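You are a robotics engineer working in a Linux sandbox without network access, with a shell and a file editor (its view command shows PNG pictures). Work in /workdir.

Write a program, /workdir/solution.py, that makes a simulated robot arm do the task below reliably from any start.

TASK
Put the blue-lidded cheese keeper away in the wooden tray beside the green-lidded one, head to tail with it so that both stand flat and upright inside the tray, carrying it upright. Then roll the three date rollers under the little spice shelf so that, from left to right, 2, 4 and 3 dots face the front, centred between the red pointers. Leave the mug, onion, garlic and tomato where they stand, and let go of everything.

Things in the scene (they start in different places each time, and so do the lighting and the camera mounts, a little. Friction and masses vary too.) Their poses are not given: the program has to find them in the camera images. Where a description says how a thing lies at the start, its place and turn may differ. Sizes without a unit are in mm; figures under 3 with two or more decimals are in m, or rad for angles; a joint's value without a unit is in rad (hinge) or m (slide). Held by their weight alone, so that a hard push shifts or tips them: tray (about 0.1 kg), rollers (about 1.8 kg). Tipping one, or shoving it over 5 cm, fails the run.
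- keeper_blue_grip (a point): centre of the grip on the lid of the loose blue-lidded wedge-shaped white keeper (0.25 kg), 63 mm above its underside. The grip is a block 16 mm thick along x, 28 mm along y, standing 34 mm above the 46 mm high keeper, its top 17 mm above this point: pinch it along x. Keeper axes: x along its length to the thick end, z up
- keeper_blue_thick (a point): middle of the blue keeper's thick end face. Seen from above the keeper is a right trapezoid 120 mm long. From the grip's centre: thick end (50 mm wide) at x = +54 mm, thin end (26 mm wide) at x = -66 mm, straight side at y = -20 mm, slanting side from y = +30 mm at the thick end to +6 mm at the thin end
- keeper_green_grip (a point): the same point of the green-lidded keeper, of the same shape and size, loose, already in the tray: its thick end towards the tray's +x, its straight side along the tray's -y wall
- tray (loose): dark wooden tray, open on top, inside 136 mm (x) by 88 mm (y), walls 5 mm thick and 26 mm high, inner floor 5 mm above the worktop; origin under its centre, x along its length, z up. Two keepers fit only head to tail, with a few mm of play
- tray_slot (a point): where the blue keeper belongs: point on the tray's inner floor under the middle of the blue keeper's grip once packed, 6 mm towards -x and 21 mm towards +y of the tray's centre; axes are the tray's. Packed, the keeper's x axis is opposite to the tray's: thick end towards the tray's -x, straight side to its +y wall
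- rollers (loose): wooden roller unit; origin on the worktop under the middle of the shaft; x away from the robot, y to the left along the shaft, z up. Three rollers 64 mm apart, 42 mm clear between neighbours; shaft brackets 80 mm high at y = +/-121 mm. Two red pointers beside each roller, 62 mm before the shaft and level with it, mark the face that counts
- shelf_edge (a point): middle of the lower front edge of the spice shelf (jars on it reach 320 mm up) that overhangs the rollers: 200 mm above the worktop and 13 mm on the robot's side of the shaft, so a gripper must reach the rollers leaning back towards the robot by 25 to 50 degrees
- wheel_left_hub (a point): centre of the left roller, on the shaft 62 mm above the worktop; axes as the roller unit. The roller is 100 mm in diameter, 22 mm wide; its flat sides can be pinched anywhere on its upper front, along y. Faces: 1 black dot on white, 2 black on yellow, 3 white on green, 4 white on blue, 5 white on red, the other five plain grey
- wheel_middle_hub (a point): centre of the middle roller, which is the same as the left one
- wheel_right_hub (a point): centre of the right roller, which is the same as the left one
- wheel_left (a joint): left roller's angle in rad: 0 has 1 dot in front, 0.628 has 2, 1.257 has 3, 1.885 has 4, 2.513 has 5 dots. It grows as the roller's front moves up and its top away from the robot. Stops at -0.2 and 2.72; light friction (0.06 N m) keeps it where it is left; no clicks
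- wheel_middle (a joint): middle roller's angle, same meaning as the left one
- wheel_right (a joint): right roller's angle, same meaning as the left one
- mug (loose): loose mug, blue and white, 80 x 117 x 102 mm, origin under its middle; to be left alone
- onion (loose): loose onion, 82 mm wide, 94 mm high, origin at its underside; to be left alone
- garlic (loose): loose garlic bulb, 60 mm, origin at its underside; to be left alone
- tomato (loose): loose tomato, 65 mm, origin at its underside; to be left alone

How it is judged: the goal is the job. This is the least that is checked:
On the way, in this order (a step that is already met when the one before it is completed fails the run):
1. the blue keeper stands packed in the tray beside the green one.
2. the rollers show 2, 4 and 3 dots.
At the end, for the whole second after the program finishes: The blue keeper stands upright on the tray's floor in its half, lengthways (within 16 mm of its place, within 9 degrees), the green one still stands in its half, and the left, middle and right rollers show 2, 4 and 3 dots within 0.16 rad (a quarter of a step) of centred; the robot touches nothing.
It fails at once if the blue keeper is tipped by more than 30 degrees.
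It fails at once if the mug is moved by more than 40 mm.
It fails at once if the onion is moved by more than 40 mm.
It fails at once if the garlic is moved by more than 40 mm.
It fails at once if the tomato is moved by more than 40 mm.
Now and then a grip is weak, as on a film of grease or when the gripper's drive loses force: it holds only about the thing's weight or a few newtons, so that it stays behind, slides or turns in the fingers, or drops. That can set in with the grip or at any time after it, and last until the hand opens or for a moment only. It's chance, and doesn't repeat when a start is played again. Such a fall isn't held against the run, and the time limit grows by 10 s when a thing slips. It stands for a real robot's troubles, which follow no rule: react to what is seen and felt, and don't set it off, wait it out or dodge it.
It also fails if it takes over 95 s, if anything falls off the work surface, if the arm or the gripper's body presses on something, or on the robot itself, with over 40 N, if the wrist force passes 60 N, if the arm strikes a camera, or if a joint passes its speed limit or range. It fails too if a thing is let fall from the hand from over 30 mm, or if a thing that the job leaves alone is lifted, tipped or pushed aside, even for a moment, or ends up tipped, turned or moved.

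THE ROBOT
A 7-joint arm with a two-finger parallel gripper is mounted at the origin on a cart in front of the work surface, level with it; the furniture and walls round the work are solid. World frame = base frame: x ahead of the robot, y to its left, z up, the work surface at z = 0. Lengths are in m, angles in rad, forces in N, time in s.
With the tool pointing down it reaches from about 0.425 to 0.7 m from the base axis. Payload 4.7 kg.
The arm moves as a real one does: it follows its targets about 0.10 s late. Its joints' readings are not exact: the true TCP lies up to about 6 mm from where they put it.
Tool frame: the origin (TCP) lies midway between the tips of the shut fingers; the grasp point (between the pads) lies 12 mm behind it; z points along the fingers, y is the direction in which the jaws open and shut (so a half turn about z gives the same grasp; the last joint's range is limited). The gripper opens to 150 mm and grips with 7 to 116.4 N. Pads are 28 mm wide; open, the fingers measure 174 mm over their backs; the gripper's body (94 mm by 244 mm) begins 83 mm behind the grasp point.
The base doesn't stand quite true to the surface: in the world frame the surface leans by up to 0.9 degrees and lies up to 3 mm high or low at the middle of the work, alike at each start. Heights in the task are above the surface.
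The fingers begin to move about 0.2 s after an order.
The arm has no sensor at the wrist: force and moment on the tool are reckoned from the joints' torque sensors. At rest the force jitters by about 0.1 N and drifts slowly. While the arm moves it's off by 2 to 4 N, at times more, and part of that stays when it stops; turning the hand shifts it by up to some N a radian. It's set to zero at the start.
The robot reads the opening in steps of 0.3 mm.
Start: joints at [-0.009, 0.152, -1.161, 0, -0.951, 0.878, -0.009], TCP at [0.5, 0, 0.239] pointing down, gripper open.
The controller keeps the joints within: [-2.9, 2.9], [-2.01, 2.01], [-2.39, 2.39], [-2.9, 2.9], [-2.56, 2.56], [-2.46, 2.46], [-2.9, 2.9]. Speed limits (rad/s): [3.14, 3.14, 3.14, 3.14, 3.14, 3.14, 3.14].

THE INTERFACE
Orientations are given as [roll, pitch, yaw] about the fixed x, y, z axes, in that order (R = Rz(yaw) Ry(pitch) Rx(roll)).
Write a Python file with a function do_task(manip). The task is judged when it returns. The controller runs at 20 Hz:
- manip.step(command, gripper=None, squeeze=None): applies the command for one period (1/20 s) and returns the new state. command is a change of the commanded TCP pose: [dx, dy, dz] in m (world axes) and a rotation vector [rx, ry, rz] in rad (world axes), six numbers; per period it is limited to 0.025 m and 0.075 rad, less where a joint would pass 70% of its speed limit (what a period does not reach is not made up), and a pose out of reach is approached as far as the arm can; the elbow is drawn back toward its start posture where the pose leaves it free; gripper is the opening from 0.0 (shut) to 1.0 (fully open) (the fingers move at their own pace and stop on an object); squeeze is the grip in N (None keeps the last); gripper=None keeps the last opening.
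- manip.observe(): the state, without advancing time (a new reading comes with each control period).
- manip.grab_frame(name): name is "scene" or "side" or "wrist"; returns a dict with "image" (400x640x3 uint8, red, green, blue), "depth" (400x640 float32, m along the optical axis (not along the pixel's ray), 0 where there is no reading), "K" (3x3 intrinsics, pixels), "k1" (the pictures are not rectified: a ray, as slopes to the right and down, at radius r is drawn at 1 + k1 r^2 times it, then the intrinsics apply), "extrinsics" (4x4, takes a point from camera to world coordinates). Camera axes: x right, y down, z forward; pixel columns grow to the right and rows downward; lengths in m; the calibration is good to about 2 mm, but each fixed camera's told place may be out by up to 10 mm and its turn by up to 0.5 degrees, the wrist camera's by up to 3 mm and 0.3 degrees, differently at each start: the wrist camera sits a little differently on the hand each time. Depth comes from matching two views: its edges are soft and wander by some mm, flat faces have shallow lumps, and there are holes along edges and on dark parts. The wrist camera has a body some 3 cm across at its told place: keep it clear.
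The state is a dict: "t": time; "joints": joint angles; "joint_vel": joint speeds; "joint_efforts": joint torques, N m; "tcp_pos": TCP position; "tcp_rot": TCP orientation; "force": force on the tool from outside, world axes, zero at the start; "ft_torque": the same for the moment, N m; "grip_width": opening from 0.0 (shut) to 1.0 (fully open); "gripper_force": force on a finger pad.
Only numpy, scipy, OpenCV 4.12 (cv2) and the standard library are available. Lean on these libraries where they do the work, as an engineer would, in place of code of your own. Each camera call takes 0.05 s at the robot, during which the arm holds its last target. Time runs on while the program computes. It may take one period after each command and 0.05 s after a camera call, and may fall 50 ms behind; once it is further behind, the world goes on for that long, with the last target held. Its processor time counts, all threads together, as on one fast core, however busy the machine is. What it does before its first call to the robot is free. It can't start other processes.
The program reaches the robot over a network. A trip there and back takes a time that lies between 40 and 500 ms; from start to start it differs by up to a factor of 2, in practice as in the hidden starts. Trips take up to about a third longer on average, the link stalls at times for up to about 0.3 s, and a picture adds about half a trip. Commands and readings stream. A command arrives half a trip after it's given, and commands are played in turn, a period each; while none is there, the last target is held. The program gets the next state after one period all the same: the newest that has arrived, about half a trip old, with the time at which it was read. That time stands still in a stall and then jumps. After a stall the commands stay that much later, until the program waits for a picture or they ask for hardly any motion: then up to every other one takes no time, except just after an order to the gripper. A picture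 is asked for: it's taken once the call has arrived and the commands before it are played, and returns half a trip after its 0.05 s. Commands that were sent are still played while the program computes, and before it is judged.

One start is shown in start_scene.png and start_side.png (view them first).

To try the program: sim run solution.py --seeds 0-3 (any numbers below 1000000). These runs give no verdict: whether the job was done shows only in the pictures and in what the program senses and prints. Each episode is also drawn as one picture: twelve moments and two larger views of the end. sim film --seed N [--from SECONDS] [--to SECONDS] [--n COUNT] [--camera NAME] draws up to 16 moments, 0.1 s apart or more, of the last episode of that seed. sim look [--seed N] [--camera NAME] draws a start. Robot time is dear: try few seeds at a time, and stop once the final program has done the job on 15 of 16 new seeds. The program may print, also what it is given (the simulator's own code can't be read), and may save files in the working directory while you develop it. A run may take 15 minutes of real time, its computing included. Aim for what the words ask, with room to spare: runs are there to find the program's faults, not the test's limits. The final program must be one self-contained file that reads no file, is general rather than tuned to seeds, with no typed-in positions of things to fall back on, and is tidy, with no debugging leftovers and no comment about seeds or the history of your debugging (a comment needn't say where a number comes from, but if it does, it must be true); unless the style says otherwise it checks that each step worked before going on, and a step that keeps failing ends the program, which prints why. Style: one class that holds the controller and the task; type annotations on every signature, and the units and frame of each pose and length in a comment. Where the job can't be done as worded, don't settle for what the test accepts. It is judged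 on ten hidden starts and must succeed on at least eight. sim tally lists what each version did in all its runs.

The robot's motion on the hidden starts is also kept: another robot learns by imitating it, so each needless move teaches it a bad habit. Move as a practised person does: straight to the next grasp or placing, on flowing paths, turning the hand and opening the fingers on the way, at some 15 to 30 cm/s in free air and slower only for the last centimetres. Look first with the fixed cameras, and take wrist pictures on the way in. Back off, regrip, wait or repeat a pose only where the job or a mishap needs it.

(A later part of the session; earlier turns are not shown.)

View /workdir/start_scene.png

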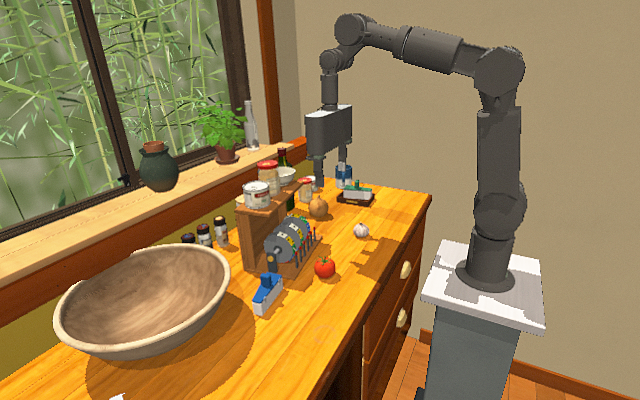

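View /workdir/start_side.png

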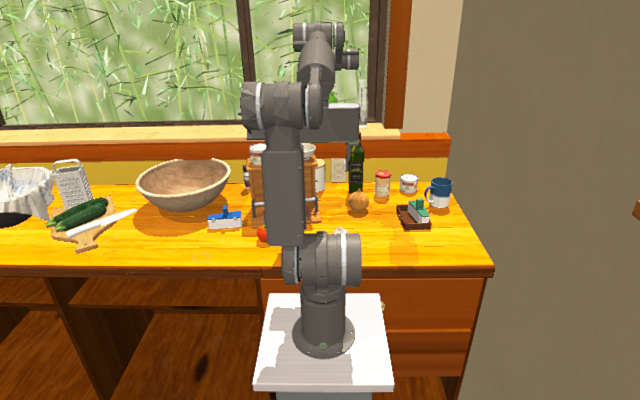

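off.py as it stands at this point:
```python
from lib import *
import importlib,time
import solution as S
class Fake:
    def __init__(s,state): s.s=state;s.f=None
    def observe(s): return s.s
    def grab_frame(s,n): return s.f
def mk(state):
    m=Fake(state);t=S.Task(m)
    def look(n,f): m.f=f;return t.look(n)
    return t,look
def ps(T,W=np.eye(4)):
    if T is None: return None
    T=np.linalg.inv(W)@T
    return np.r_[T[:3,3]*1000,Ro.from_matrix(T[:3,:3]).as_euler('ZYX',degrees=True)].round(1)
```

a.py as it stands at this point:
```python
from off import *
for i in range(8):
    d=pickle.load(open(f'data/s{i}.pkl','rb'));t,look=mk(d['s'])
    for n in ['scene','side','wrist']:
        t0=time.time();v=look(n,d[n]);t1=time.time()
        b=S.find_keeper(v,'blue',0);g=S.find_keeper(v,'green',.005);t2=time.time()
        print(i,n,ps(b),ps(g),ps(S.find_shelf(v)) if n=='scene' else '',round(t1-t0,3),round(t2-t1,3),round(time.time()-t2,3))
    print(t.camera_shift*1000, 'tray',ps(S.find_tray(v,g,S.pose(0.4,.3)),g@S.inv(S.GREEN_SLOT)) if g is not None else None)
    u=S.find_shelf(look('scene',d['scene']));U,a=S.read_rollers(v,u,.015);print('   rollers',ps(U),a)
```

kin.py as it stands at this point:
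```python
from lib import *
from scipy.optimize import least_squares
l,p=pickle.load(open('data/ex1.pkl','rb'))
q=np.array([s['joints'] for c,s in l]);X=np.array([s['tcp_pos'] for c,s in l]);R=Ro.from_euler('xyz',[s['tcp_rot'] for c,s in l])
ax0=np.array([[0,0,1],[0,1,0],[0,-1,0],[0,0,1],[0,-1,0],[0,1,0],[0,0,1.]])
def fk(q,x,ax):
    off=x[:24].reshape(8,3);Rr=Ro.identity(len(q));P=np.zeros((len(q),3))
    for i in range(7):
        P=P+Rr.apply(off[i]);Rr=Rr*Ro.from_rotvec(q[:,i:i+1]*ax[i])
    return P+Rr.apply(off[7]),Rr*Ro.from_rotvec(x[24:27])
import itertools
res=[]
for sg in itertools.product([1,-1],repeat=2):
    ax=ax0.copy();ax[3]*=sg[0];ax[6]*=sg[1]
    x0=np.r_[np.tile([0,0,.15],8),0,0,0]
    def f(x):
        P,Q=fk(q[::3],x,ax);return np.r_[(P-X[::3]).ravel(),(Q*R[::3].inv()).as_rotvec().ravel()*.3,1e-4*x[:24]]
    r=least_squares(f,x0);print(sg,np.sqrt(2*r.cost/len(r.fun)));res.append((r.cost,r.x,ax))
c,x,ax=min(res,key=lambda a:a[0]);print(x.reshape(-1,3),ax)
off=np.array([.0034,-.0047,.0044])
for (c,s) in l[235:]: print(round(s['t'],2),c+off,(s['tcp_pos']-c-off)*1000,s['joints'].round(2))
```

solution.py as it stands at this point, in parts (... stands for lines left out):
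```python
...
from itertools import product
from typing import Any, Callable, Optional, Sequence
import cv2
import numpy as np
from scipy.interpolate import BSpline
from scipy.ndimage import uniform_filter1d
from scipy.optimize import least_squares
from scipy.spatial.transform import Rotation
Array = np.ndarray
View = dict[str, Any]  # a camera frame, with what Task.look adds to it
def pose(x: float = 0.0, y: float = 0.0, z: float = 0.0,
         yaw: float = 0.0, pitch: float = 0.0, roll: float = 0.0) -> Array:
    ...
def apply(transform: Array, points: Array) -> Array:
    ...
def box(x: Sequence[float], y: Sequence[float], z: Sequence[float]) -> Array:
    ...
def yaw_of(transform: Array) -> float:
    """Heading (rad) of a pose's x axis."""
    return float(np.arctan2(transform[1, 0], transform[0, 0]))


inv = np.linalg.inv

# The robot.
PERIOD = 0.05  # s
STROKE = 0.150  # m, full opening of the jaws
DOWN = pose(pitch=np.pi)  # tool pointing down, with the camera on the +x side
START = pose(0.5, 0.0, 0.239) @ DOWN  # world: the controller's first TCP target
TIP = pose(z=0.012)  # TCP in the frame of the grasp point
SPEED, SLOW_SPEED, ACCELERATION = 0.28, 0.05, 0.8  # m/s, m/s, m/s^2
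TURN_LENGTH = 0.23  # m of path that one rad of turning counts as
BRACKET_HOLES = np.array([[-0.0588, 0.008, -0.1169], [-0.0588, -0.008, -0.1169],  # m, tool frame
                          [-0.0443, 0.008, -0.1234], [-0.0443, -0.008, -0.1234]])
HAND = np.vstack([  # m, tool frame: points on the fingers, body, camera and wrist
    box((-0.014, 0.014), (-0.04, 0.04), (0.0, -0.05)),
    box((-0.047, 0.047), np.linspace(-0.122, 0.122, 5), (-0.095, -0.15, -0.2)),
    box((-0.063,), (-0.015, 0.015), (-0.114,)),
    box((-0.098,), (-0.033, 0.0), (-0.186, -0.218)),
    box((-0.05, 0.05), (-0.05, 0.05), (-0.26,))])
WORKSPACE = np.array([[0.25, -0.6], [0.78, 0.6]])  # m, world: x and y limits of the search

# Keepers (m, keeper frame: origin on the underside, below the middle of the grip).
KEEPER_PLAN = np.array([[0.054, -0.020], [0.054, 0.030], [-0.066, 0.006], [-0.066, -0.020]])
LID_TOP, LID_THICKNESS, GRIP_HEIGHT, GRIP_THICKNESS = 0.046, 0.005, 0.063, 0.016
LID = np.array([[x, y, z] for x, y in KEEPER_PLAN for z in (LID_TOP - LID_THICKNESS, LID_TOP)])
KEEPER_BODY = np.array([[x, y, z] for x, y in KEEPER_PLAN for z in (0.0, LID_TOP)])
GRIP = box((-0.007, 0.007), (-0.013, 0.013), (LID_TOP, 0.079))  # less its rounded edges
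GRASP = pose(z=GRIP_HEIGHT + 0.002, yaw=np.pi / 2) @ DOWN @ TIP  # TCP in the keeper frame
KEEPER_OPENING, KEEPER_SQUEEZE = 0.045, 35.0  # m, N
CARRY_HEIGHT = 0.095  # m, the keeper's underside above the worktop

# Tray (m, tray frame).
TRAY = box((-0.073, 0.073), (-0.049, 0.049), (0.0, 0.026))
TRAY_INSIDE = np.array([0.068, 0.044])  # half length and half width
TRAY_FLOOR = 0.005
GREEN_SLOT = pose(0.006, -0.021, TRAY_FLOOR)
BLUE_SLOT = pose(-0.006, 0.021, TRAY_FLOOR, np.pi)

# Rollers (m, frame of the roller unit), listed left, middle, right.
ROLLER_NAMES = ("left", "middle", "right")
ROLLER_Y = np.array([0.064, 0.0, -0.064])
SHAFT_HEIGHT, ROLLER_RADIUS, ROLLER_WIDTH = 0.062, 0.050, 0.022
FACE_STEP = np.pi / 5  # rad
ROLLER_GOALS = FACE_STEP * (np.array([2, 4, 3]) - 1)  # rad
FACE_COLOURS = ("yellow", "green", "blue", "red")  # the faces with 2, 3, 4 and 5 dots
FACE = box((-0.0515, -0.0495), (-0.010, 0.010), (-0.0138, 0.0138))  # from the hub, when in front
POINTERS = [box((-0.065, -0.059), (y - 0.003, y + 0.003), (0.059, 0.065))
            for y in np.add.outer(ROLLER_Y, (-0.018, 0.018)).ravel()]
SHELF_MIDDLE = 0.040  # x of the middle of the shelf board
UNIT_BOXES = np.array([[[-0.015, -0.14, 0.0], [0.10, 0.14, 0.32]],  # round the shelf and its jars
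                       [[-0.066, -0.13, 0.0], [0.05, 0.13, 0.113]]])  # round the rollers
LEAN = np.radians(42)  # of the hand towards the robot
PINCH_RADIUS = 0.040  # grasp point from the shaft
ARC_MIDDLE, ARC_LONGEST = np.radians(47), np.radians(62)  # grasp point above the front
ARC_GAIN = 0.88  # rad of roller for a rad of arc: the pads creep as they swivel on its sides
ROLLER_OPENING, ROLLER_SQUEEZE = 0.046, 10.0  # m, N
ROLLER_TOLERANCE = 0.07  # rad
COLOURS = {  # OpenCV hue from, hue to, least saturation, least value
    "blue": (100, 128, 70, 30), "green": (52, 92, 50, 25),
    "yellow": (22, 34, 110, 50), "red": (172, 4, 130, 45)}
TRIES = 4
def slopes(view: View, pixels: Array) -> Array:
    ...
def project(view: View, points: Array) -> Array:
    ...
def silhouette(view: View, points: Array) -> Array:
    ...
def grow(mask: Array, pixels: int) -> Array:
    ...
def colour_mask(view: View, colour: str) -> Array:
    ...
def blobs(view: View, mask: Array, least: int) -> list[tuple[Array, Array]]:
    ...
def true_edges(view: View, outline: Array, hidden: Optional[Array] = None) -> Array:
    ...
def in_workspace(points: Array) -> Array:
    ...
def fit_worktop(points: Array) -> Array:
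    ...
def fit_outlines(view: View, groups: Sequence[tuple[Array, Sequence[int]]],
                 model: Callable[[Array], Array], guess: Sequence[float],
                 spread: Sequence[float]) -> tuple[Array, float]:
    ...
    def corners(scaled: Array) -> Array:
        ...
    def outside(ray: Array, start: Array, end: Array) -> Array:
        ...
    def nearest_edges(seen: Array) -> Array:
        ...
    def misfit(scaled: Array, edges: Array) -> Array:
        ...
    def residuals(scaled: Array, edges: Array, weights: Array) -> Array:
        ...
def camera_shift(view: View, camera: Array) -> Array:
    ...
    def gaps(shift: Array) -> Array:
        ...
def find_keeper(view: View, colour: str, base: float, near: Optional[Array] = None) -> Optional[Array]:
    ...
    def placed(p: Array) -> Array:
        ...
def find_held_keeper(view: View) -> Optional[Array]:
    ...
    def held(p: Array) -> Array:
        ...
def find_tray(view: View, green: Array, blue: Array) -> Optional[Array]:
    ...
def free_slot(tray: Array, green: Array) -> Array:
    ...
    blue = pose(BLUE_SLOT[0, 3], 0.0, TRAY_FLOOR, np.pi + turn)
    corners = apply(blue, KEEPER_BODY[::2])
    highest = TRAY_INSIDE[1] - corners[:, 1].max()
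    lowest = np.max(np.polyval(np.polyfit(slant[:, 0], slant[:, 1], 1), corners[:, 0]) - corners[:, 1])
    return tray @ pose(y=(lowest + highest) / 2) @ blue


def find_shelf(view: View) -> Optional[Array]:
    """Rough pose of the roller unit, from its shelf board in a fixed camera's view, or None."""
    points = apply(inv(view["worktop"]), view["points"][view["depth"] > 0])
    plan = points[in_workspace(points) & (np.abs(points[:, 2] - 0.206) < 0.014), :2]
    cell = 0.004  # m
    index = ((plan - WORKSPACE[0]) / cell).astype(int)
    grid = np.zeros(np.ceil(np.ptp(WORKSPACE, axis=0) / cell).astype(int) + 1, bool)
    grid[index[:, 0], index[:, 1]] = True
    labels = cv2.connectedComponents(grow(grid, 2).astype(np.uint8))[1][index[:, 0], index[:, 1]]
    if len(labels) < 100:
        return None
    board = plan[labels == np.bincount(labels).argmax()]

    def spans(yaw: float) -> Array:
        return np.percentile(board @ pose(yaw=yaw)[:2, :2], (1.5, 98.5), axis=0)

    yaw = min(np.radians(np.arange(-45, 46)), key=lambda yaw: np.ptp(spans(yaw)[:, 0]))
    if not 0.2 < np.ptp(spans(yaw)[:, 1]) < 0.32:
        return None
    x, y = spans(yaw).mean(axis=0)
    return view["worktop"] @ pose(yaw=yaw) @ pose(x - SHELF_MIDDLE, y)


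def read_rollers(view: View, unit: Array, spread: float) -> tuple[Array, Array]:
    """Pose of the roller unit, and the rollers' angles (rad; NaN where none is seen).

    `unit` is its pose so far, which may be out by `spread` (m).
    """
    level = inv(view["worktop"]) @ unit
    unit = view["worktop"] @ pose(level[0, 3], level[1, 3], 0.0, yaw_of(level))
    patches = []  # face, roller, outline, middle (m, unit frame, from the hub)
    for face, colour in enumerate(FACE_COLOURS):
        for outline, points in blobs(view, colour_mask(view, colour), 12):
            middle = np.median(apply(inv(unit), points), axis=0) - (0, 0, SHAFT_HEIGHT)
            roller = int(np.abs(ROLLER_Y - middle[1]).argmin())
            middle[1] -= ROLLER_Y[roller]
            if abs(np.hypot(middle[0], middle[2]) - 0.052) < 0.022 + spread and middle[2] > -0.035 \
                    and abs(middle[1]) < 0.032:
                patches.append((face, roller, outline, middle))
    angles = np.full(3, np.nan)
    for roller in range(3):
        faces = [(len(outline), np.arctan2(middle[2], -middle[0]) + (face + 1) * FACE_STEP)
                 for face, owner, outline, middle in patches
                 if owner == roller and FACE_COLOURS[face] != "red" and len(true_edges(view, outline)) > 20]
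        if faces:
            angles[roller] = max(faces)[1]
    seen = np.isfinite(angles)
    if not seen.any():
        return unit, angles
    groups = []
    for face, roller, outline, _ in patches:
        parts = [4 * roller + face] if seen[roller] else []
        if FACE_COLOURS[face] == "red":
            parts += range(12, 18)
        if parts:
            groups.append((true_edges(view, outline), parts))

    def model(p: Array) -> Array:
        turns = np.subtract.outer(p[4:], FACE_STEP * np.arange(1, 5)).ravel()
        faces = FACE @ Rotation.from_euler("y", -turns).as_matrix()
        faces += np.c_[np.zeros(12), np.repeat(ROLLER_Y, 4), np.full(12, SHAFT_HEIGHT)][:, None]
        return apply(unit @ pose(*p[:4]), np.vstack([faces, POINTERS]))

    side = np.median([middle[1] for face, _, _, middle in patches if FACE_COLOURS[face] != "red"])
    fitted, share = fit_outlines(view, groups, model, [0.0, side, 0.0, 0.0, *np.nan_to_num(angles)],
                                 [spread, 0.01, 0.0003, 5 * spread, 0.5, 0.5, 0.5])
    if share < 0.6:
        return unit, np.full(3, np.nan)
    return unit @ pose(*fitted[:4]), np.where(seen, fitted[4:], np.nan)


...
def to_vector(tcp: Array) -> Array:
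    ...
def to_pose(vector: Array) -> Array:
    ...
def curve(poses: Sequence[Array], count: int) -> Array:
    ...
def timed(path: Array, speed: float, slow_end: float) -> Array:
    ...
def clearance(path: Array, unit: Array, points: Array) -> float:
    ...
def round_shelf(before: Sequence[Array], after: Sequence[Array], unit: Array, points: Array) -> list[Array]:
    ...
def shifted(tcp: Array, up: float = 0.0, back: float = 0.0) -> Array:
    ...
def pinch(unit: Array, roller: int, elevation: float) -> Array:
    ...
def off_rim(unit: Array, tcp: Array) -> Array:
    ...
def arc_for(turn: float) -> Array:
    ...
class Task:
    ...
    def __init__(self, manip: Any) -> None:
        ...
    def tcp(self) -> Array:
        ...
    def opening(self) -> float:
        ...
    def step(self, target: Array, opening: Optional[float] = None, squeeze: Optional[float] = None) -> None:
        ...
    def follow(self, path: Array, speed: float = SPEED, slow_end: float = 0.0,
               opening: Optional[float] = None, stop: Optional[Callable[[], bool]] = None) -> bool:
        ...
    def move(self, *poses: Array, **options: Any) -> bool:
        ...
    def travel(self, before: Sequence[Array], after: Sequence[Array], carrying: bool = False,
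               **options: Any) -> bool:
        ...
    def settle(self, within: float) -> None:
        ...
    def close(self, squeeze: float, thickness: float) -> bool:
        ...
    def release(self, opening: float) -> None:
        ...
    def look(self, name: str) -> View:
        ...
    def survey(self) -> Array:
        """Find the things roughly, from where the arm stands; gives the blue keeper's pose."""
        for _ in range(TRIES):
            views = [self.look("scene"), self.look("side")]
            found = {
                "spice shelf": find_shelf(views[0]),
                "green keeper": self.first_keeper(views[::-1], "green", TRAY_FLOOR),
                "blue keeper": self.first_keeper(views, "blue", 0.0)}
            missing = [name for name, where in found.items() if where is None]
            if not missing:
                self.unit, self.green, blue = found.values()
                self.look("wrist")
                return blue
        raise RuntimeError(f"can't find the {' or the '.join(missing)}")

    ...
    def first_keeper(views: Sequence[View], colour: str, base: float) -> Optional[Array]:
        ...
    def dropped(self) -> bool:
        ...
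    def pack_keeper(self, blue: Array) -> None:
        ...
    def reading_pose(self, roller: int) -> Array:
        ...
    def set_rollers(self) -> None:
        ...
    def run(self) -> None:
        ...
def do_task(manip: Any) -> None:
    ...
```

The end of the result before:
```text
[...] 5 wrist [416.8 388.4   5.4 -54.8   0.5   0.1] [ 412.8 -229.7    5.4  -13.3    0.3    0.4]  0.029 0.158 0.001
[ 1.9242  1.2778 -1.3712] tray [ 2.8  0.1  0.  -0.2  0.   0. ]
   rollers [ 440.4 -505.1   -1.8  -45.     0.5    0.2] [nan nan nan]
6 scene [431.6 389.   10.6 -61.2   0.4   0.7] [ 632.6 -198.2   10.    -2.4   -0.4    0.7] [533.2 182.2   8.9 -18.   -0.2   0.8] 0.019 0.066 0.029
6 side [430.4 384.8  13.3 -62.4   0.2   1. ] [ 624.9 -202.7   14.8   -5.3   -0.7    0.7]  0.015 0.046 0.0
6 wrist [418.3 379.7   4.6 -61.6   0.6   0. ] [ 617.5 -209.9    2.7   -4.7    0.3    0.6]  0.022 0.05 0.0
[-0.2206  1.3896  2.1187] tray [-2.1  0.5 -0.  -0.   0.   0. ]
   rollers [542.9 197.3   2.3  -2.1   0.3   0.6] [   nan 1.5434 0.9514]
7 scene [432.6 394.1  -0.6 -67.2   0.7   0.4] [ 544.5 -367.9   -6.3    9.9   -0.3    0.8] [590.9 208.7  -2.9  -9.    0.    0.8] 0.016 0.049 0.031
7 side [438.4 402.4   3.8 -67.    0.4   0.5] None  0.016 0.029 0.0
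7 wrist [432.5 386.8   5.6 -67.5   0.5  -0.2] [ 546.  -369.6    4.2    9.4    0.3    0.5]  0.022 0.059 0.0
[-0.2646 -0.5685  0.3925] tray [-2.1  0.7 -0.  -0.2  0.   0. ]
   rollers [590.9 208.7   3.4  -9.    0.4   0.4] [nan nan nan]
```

```bash
cd /workdir; cat > a.py <<'E'
from off import *
rows=[]
for i in [0,2,3,5,7]:
    d=pickle.load(open(f'data/s{i}.pkl','rb'));t,look=mk(d['s']);v=look('scene',d['scene'])
    P=S.apply(S.inv(v['worktop']),v['points']);row=[]
    for lo,hi in[(.03,.07),(.07,.12),(.125,.19),(.19,.225),(.23,.33)]:
        m=(P[...,2]>lo)&(P[...,2]<hi)&(v['depth']>0);im=np.full((300,300,3),255,np.uint8)
        for p,c in zip(P[m],v['image'][m]):
            r,cc=int((.8-p[0])/.0014),int((.34-p[1])/.0014)
            if 0<=r<299 and 0<=cc<299: im[r:r+2,cc:cc+2]=c[::-1]
        im[0]=0;im[:,0]=0;row.append(im)
    rows.append(np.hstack(row))
cv2.imwrite('pics/a.png',np.vstack(rows))
E
OMP_NUM_THREADS=1 python3 a.py
```

View /workdir/pics/a.png

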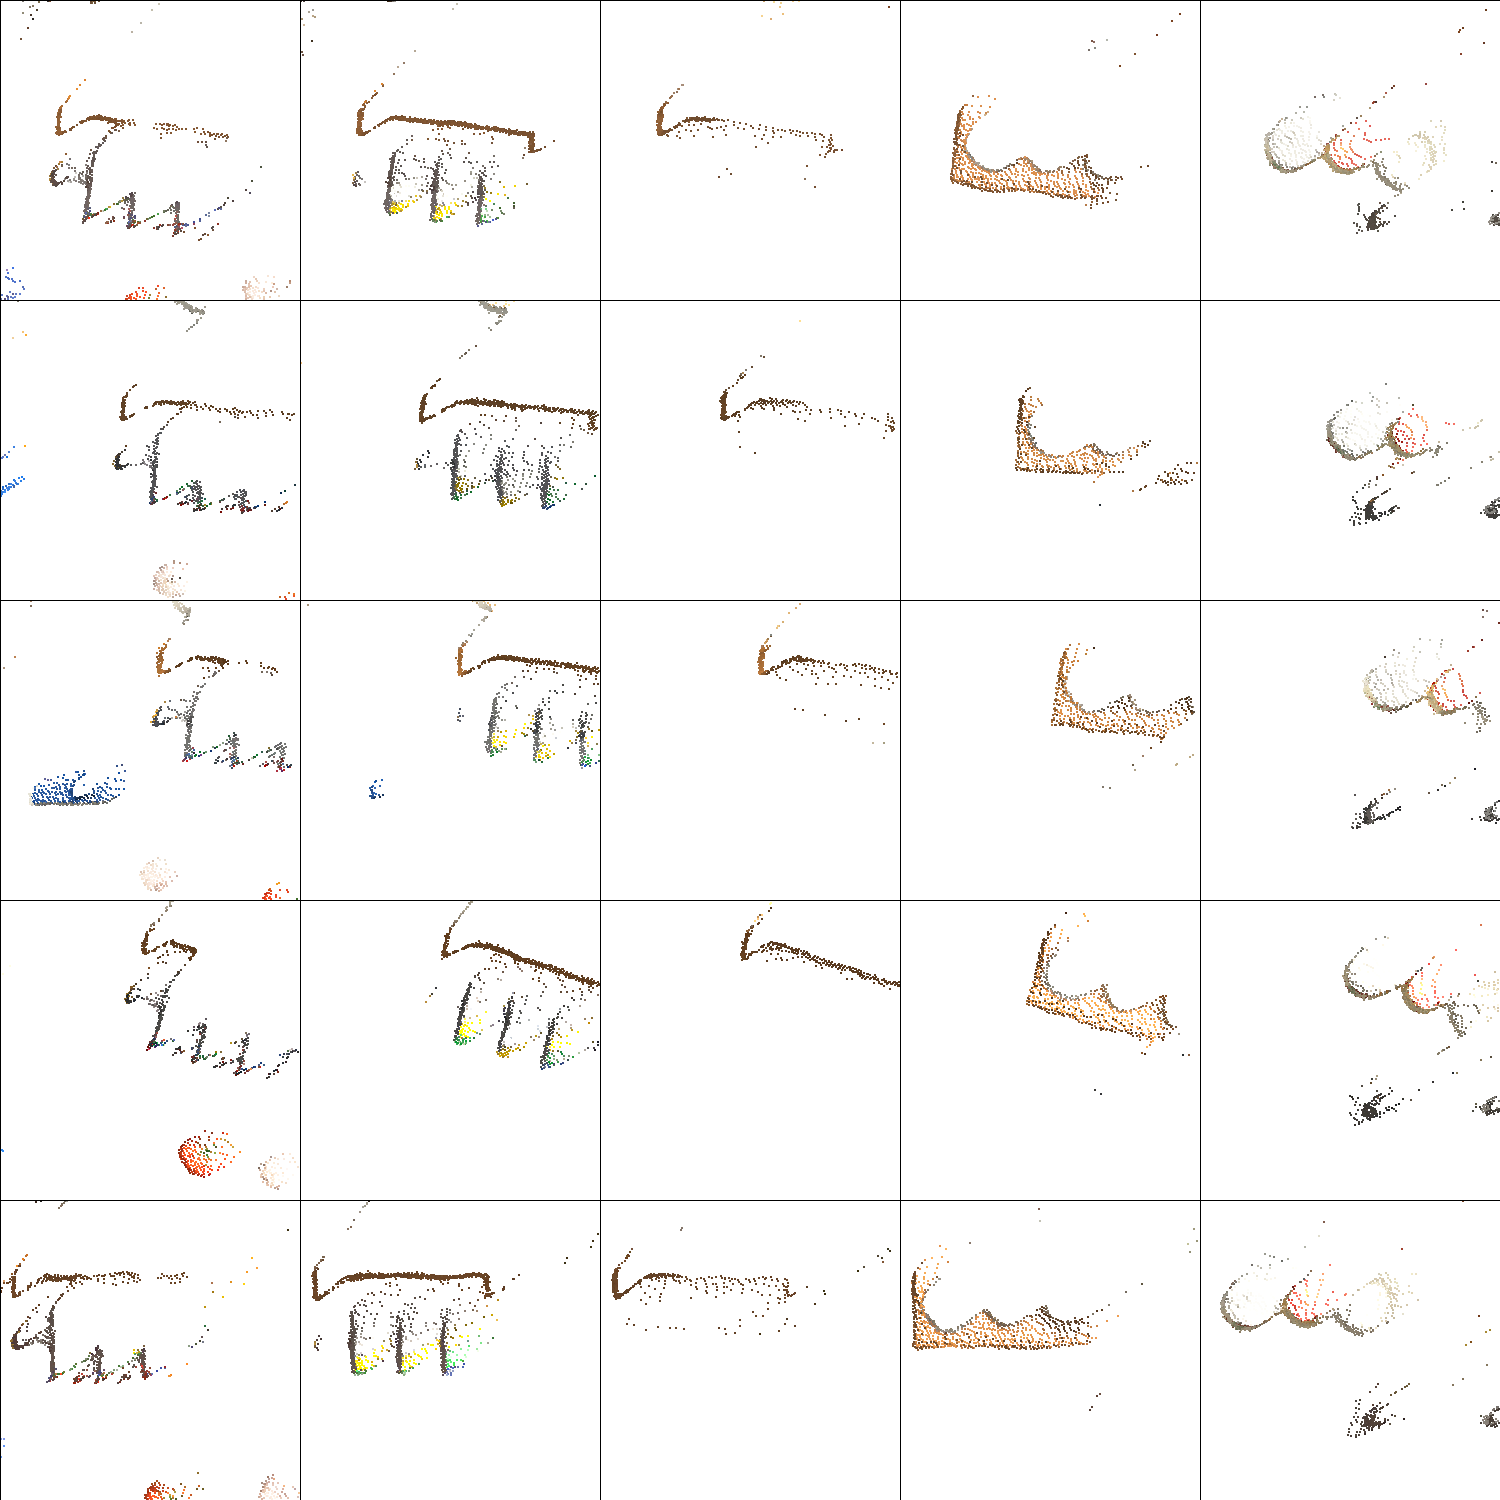

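```bash
cd /workdir; python3 - <<'E'
s=open('solution.py').read()
a=s.index('def find_shelf');b=s.index('def read_rollers')
s=s[:a]+'''def find_unit(view: View) -> Optional[Array]:
    """Rough pose of the roller unit, or None: matches UNIT_SECTION to the scene camera's depth."""
    points = apply(inv(view["worktop"]), view["points"][np.abs(view["points"][..., 2] - 0.09) < 0.05])
    plan = points[in_workspace(points) & (np.abs(points[:, 2] - 0.09) < 0.022), :2]
    cell, reach = 0.003, 45  # m, cells
    grid = np.ones(np.ceil(np.ptp(WORKSPACE, axis=0) / cell).astype(int) + 1, np.uint8)
    grid[tuple(np.round((plan - WORKSPACE[0]) / cell).astype(int).T)] = 0
    nearness = np.exp(-0.5 * (cv2.distanceTransform(grid, cv2.DIST_L2, 3) / 1.2) ** 2)
    best, best_score = None, 0.7
    for yaw in np.radians(np.arange(-40, 41, 2)):
        kernel = np.zeros((2 * reach + 1,) * 2, np.float32)
        kernel[tuple(np.round(apply(pose(yaw=yaw), UNIT_SECTION)[:, :2] / cell + reach).astype(int).T)] = 1
        scores = cv2.filter2D(nearness, -1, kernel / kernel.sum(), borderType=cv2.BORDER_CONSTANT)
        _, score, _, (column, row) = cv2.minMaxLoc(scores)
        if score > best_score:
            best, best_score = view["worktop"] @ pose(*(WORKSPACE[0] + cell * np.array([row, column])), 0.0, yaw), score
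    return best


'''+s[b:]
s=s.replace('''SHELF_MIDDLE = 0.040  # x of the middle of the shelf board
''','''UNIT_SECTION = np.vstack([  # the rollers' left sides and the back wall, cut above the shaft
    box(np.linspace(-0.04, 0.02, 15), ROLLER_Y + ROLLER_WIDTH / 2, (0.09,)),
    box((0.077,), np.linspace(-0.1, 0.08, 30), (0.09,))])
''').replace('"spice shelf": find_shelf','"rollers": find_unit')
open('solution.py','w').write(s)
E
cat >> off.py <<'E'
def draw(v,parts,col=(255,0,255),im=None,k=4):
    if im is None:
        im=v['image'][...,::-1].copy();im[v['hidden']]//=2;im=cv2.resize(im,None,fx=k,fy=k,interpolation=cv2.INTER_CUBIC)
    for P in parts:
        r=S.project(v,P);uv=r*(1+v['k1']*(r*r).sum(1,keepdims=True))*v['K'][0,0]+v['K'][:2,2]
        cv2.polylines(im,[cv2.convexHull(np.round((uv+.5)*k-.5).astype(np.int32))],True,col,1)
    return im
def rparts(U,a):
    out=[S.apply(U,p) for p in S.POINTERS]
    for r in range(3):
        for f in range(1,5):
            t=a[r]-f*S.FACE_STEP
            if -.5<t<2.3: out.append(S.apply(U@S.pose(0,S.ROLLER_Y[r],.062,pitch=t),S.FACE))
    return out
E
cat > a.py <<'E'
from off import *
for i in range(7,-1,-1):
    d=pickle.load(open(f'data/s{i}.pkl','rb'));t,look=mk(d['s']);v=look('scene',d['scene']);t0=time.time()
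    u=S.find_unit(v);t1=time.time();U,a=S.read_rollers(look('wrist',d['wrist']),u,.015);print(i,ps(u),round(t1-t0,3),ps(U),a)
l,p=pickle.load(open('data/ex1.pkl','rb'));t,look=mk(p[0][3]);ims=[]
for j,(f,s0,f2,s) in enumerate(p):
  for ff in (f,f2)[::-1]:
    v=look('wrist',ff);t0=time.time()
    g=S.find_keeper(v,'green',.005)
    U,a=S.read_rollers(v,u,.015)
    print(j,'W',ps(v['worktop']),'b',ps(S.find_keeper(v,'blue',0)),'g',ps(g),'U',ps(U),a,round(time.time()-t0,3))
    if g is not None and j in(2,3): T=S.find_tray(v,g,S.pose(.4,.3));print('   tray',ps(T),ps(g,T),ps(S.free_slot(T,g),T))
  if j in(4,6): ims.append(draw(v,rparts(U,a),k=5)[450:1300,750:2150])
cv2.imwrite('pics/a.png',np.vstack(ims))
E
OMP_NUM_THREADS=1 python3 a.py
```

View /workdir/pics/a.png

```text
7 [616.  192.   -3.1   0.   -0.1   0.8] 0.166 [607.9 185.2   3.1   0.7   0.4   0.4] [1.3926 1.3731 2.1494]
6 [568.  147.    8.7  -2.   -0.4   0.7] 0.152 [542.1 135.9   1.7  -0.8   0.3   0.6] [1.5391 0.8935    nan]
5 [640.   36.    5.  -18.    0.2   0.5] 0.153 [619.2  29.6   1.8 -18.3   0.3   0.4] [1.5159 1.071  2.0013]
4 [589.   75.    6.6  -0.    0.    0.7] 0.152 [578.9  65.2   2.    0.8   0.3   0.5] [1.5116 1.1442 2.1283]
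3 [634.   -6.  -13.4  -8.   -0.2   1.1] 0.147 [619.5 -13.    1.3  -7.4   0.2   0.3] [1.5458 1.2843 1.9514]
2 [577.   48.    2.2  -4.   -0.4   0.5] 0.148 [556.8  42.1   3.2  -3.9   0.3   0.6] [1.6034 0.7034 1.2646]
1 [616.   60.   -4.6  -6.   -0.3   1. ] 0.159 [593.5  49.2   3.4  -6.3   0.3   0.5] [1.3307 1.507     nan]
0 [550.  138.    0.9  -6.    0.2   1. ] 0.154 [550.  138.    2.   -6.    0.3   0.7] [nan nan nan]
0 W [0.  0.  2.4 0.  0.2 0.5] b None g None U [549.8 136.    2.   -6.2   0.2   0.4] [1.2191 1.3048 2.0367] 0.092
0 W [0.  0.  2.4 0.  0.2 0.5] b None g None U [549.8 136.    2.   -6.2   0.2   0.4] [1.2187 1.3045 2.0273] 0.083
1 W [0.  0.  2.6 0.  0.2 0.5] b None g None U [550.1 135.5   2.3  -6.4   0.2   0.5] [1.213  1.3044 1.9587] 0.059
1 W [ 0.   0.   2.8 -0.   0.2  0.5] b None g None U [550.2 135.6   2.3  -6.4   0.2   0.4] [1.2132 1.3021 1.9618] 0.053
2 W [ 0.   0.   2.   0.  -0.   0.8] b None g [ 543.2 -305.9    3.     6.6   -0.1    0.8] U [550.  137.9   4.2  -6.    0.1   0.8] [nan nan nan] 0.054
   tray [ 534.9 -285.4   -1.7    6.6   -0.1    0.8] [  5.9 -21.3   5.    0.1   0.    0. ] [  -6.    19.4    5.  -180.     0.     0. ]
2 W [ 0.   0.   1.8  0.  -0.   0.8] b None g [ 543.2 -305.9    2.9    6.8   -0.1    0.7] U [550.  137.9   3.9  -6.    0.1   0.7] [nan nan nan] 0.055
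   tray [ 534.8 -285.3   -1.8    6.6   -0.1    0.7] [  6.  -21.4   5.    0.2   0.    0. ] [  -6.    19.3    5.  -179.9    0.     0. ]
3 W [ 0.   0.   2.1  0.  -0.   0.8] b None g [ 543.6 -305.9    2.9    6.9   -0.1    0.7] U [550.  137.9   4.   -6.    0.1   0.8] [nan nan nan] 0.058
   tray [ 534.8 -285.2   -1.8    6.4   -0.1    0.7] [  6.4 -21.5   5.    0.4   0.    0. ] [  -6.    19.2    5.  -179.8    0.     0. ]
3 W [ 0.   0.   2.  -0.  -0.   0.7] b None g [ 543.5 -306.1    3.     6.6   -0.1    0.7] U [550.  137.9   3.9  -6.    0.1   0.7] [nan nan nan] 0.057
   tray [ 535.  -285.3   -1.8    6.5   -0.1    0.7] [  6.1 -21.6   5.    0.1   0.   -0. ] [  -6.    19.2    5.  -180.     0.     0. ]
4 W [ 0.   0.  -0.1  0.  -0.1  0.2] b [412.8 324.    1.8  82.8  -0.2  -0.1] g [ 546.9 -313.4    4.4    6.5   -0.1    0.2] U [551.2 133.9   1.2  -6.8  -0.1   0.2] [1.2131 1.3093 2.0169] 0.095
4 W [ 0.   0.  -0.3  0.  -0.1  0.2] b None g [ 546.7 -313.5    4.4    6.7   -0.1    0.2] U [551.3 134.    1.1  -6.8  -0.1   0.2] [1.2161 1.3063 2.0114] 0.07
5 W [ 0.   0.   0.2  0.  -0.1  0.2] b None g None U [550.9 134.2   1.4  -6.6  -0.1   0.2] [1.2114    nan 2.0015] 0.077
5 W [ 0.   0.   0.2 -0.  -0.1  0.2] b None g None U [550.  134.1   1.2  -7.2  -0.    0.2] [1.2175    nan 2.0265] 0.109
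6 W [ 0.   0.   0.8  0.  -0.2  0.2] b None g None U [552.5 133.4   2.8  -6.8  -0.2   0.2] [   nan 1.2986 2.0076] 0.052
6 W [ 0.   0.   0.9  0.  -0.2  0.2] b None g None U [551.5 133.8   2.9  -6.2  -0.2   0.2] [   nan 1.3083 2.02  ] 0.061
```

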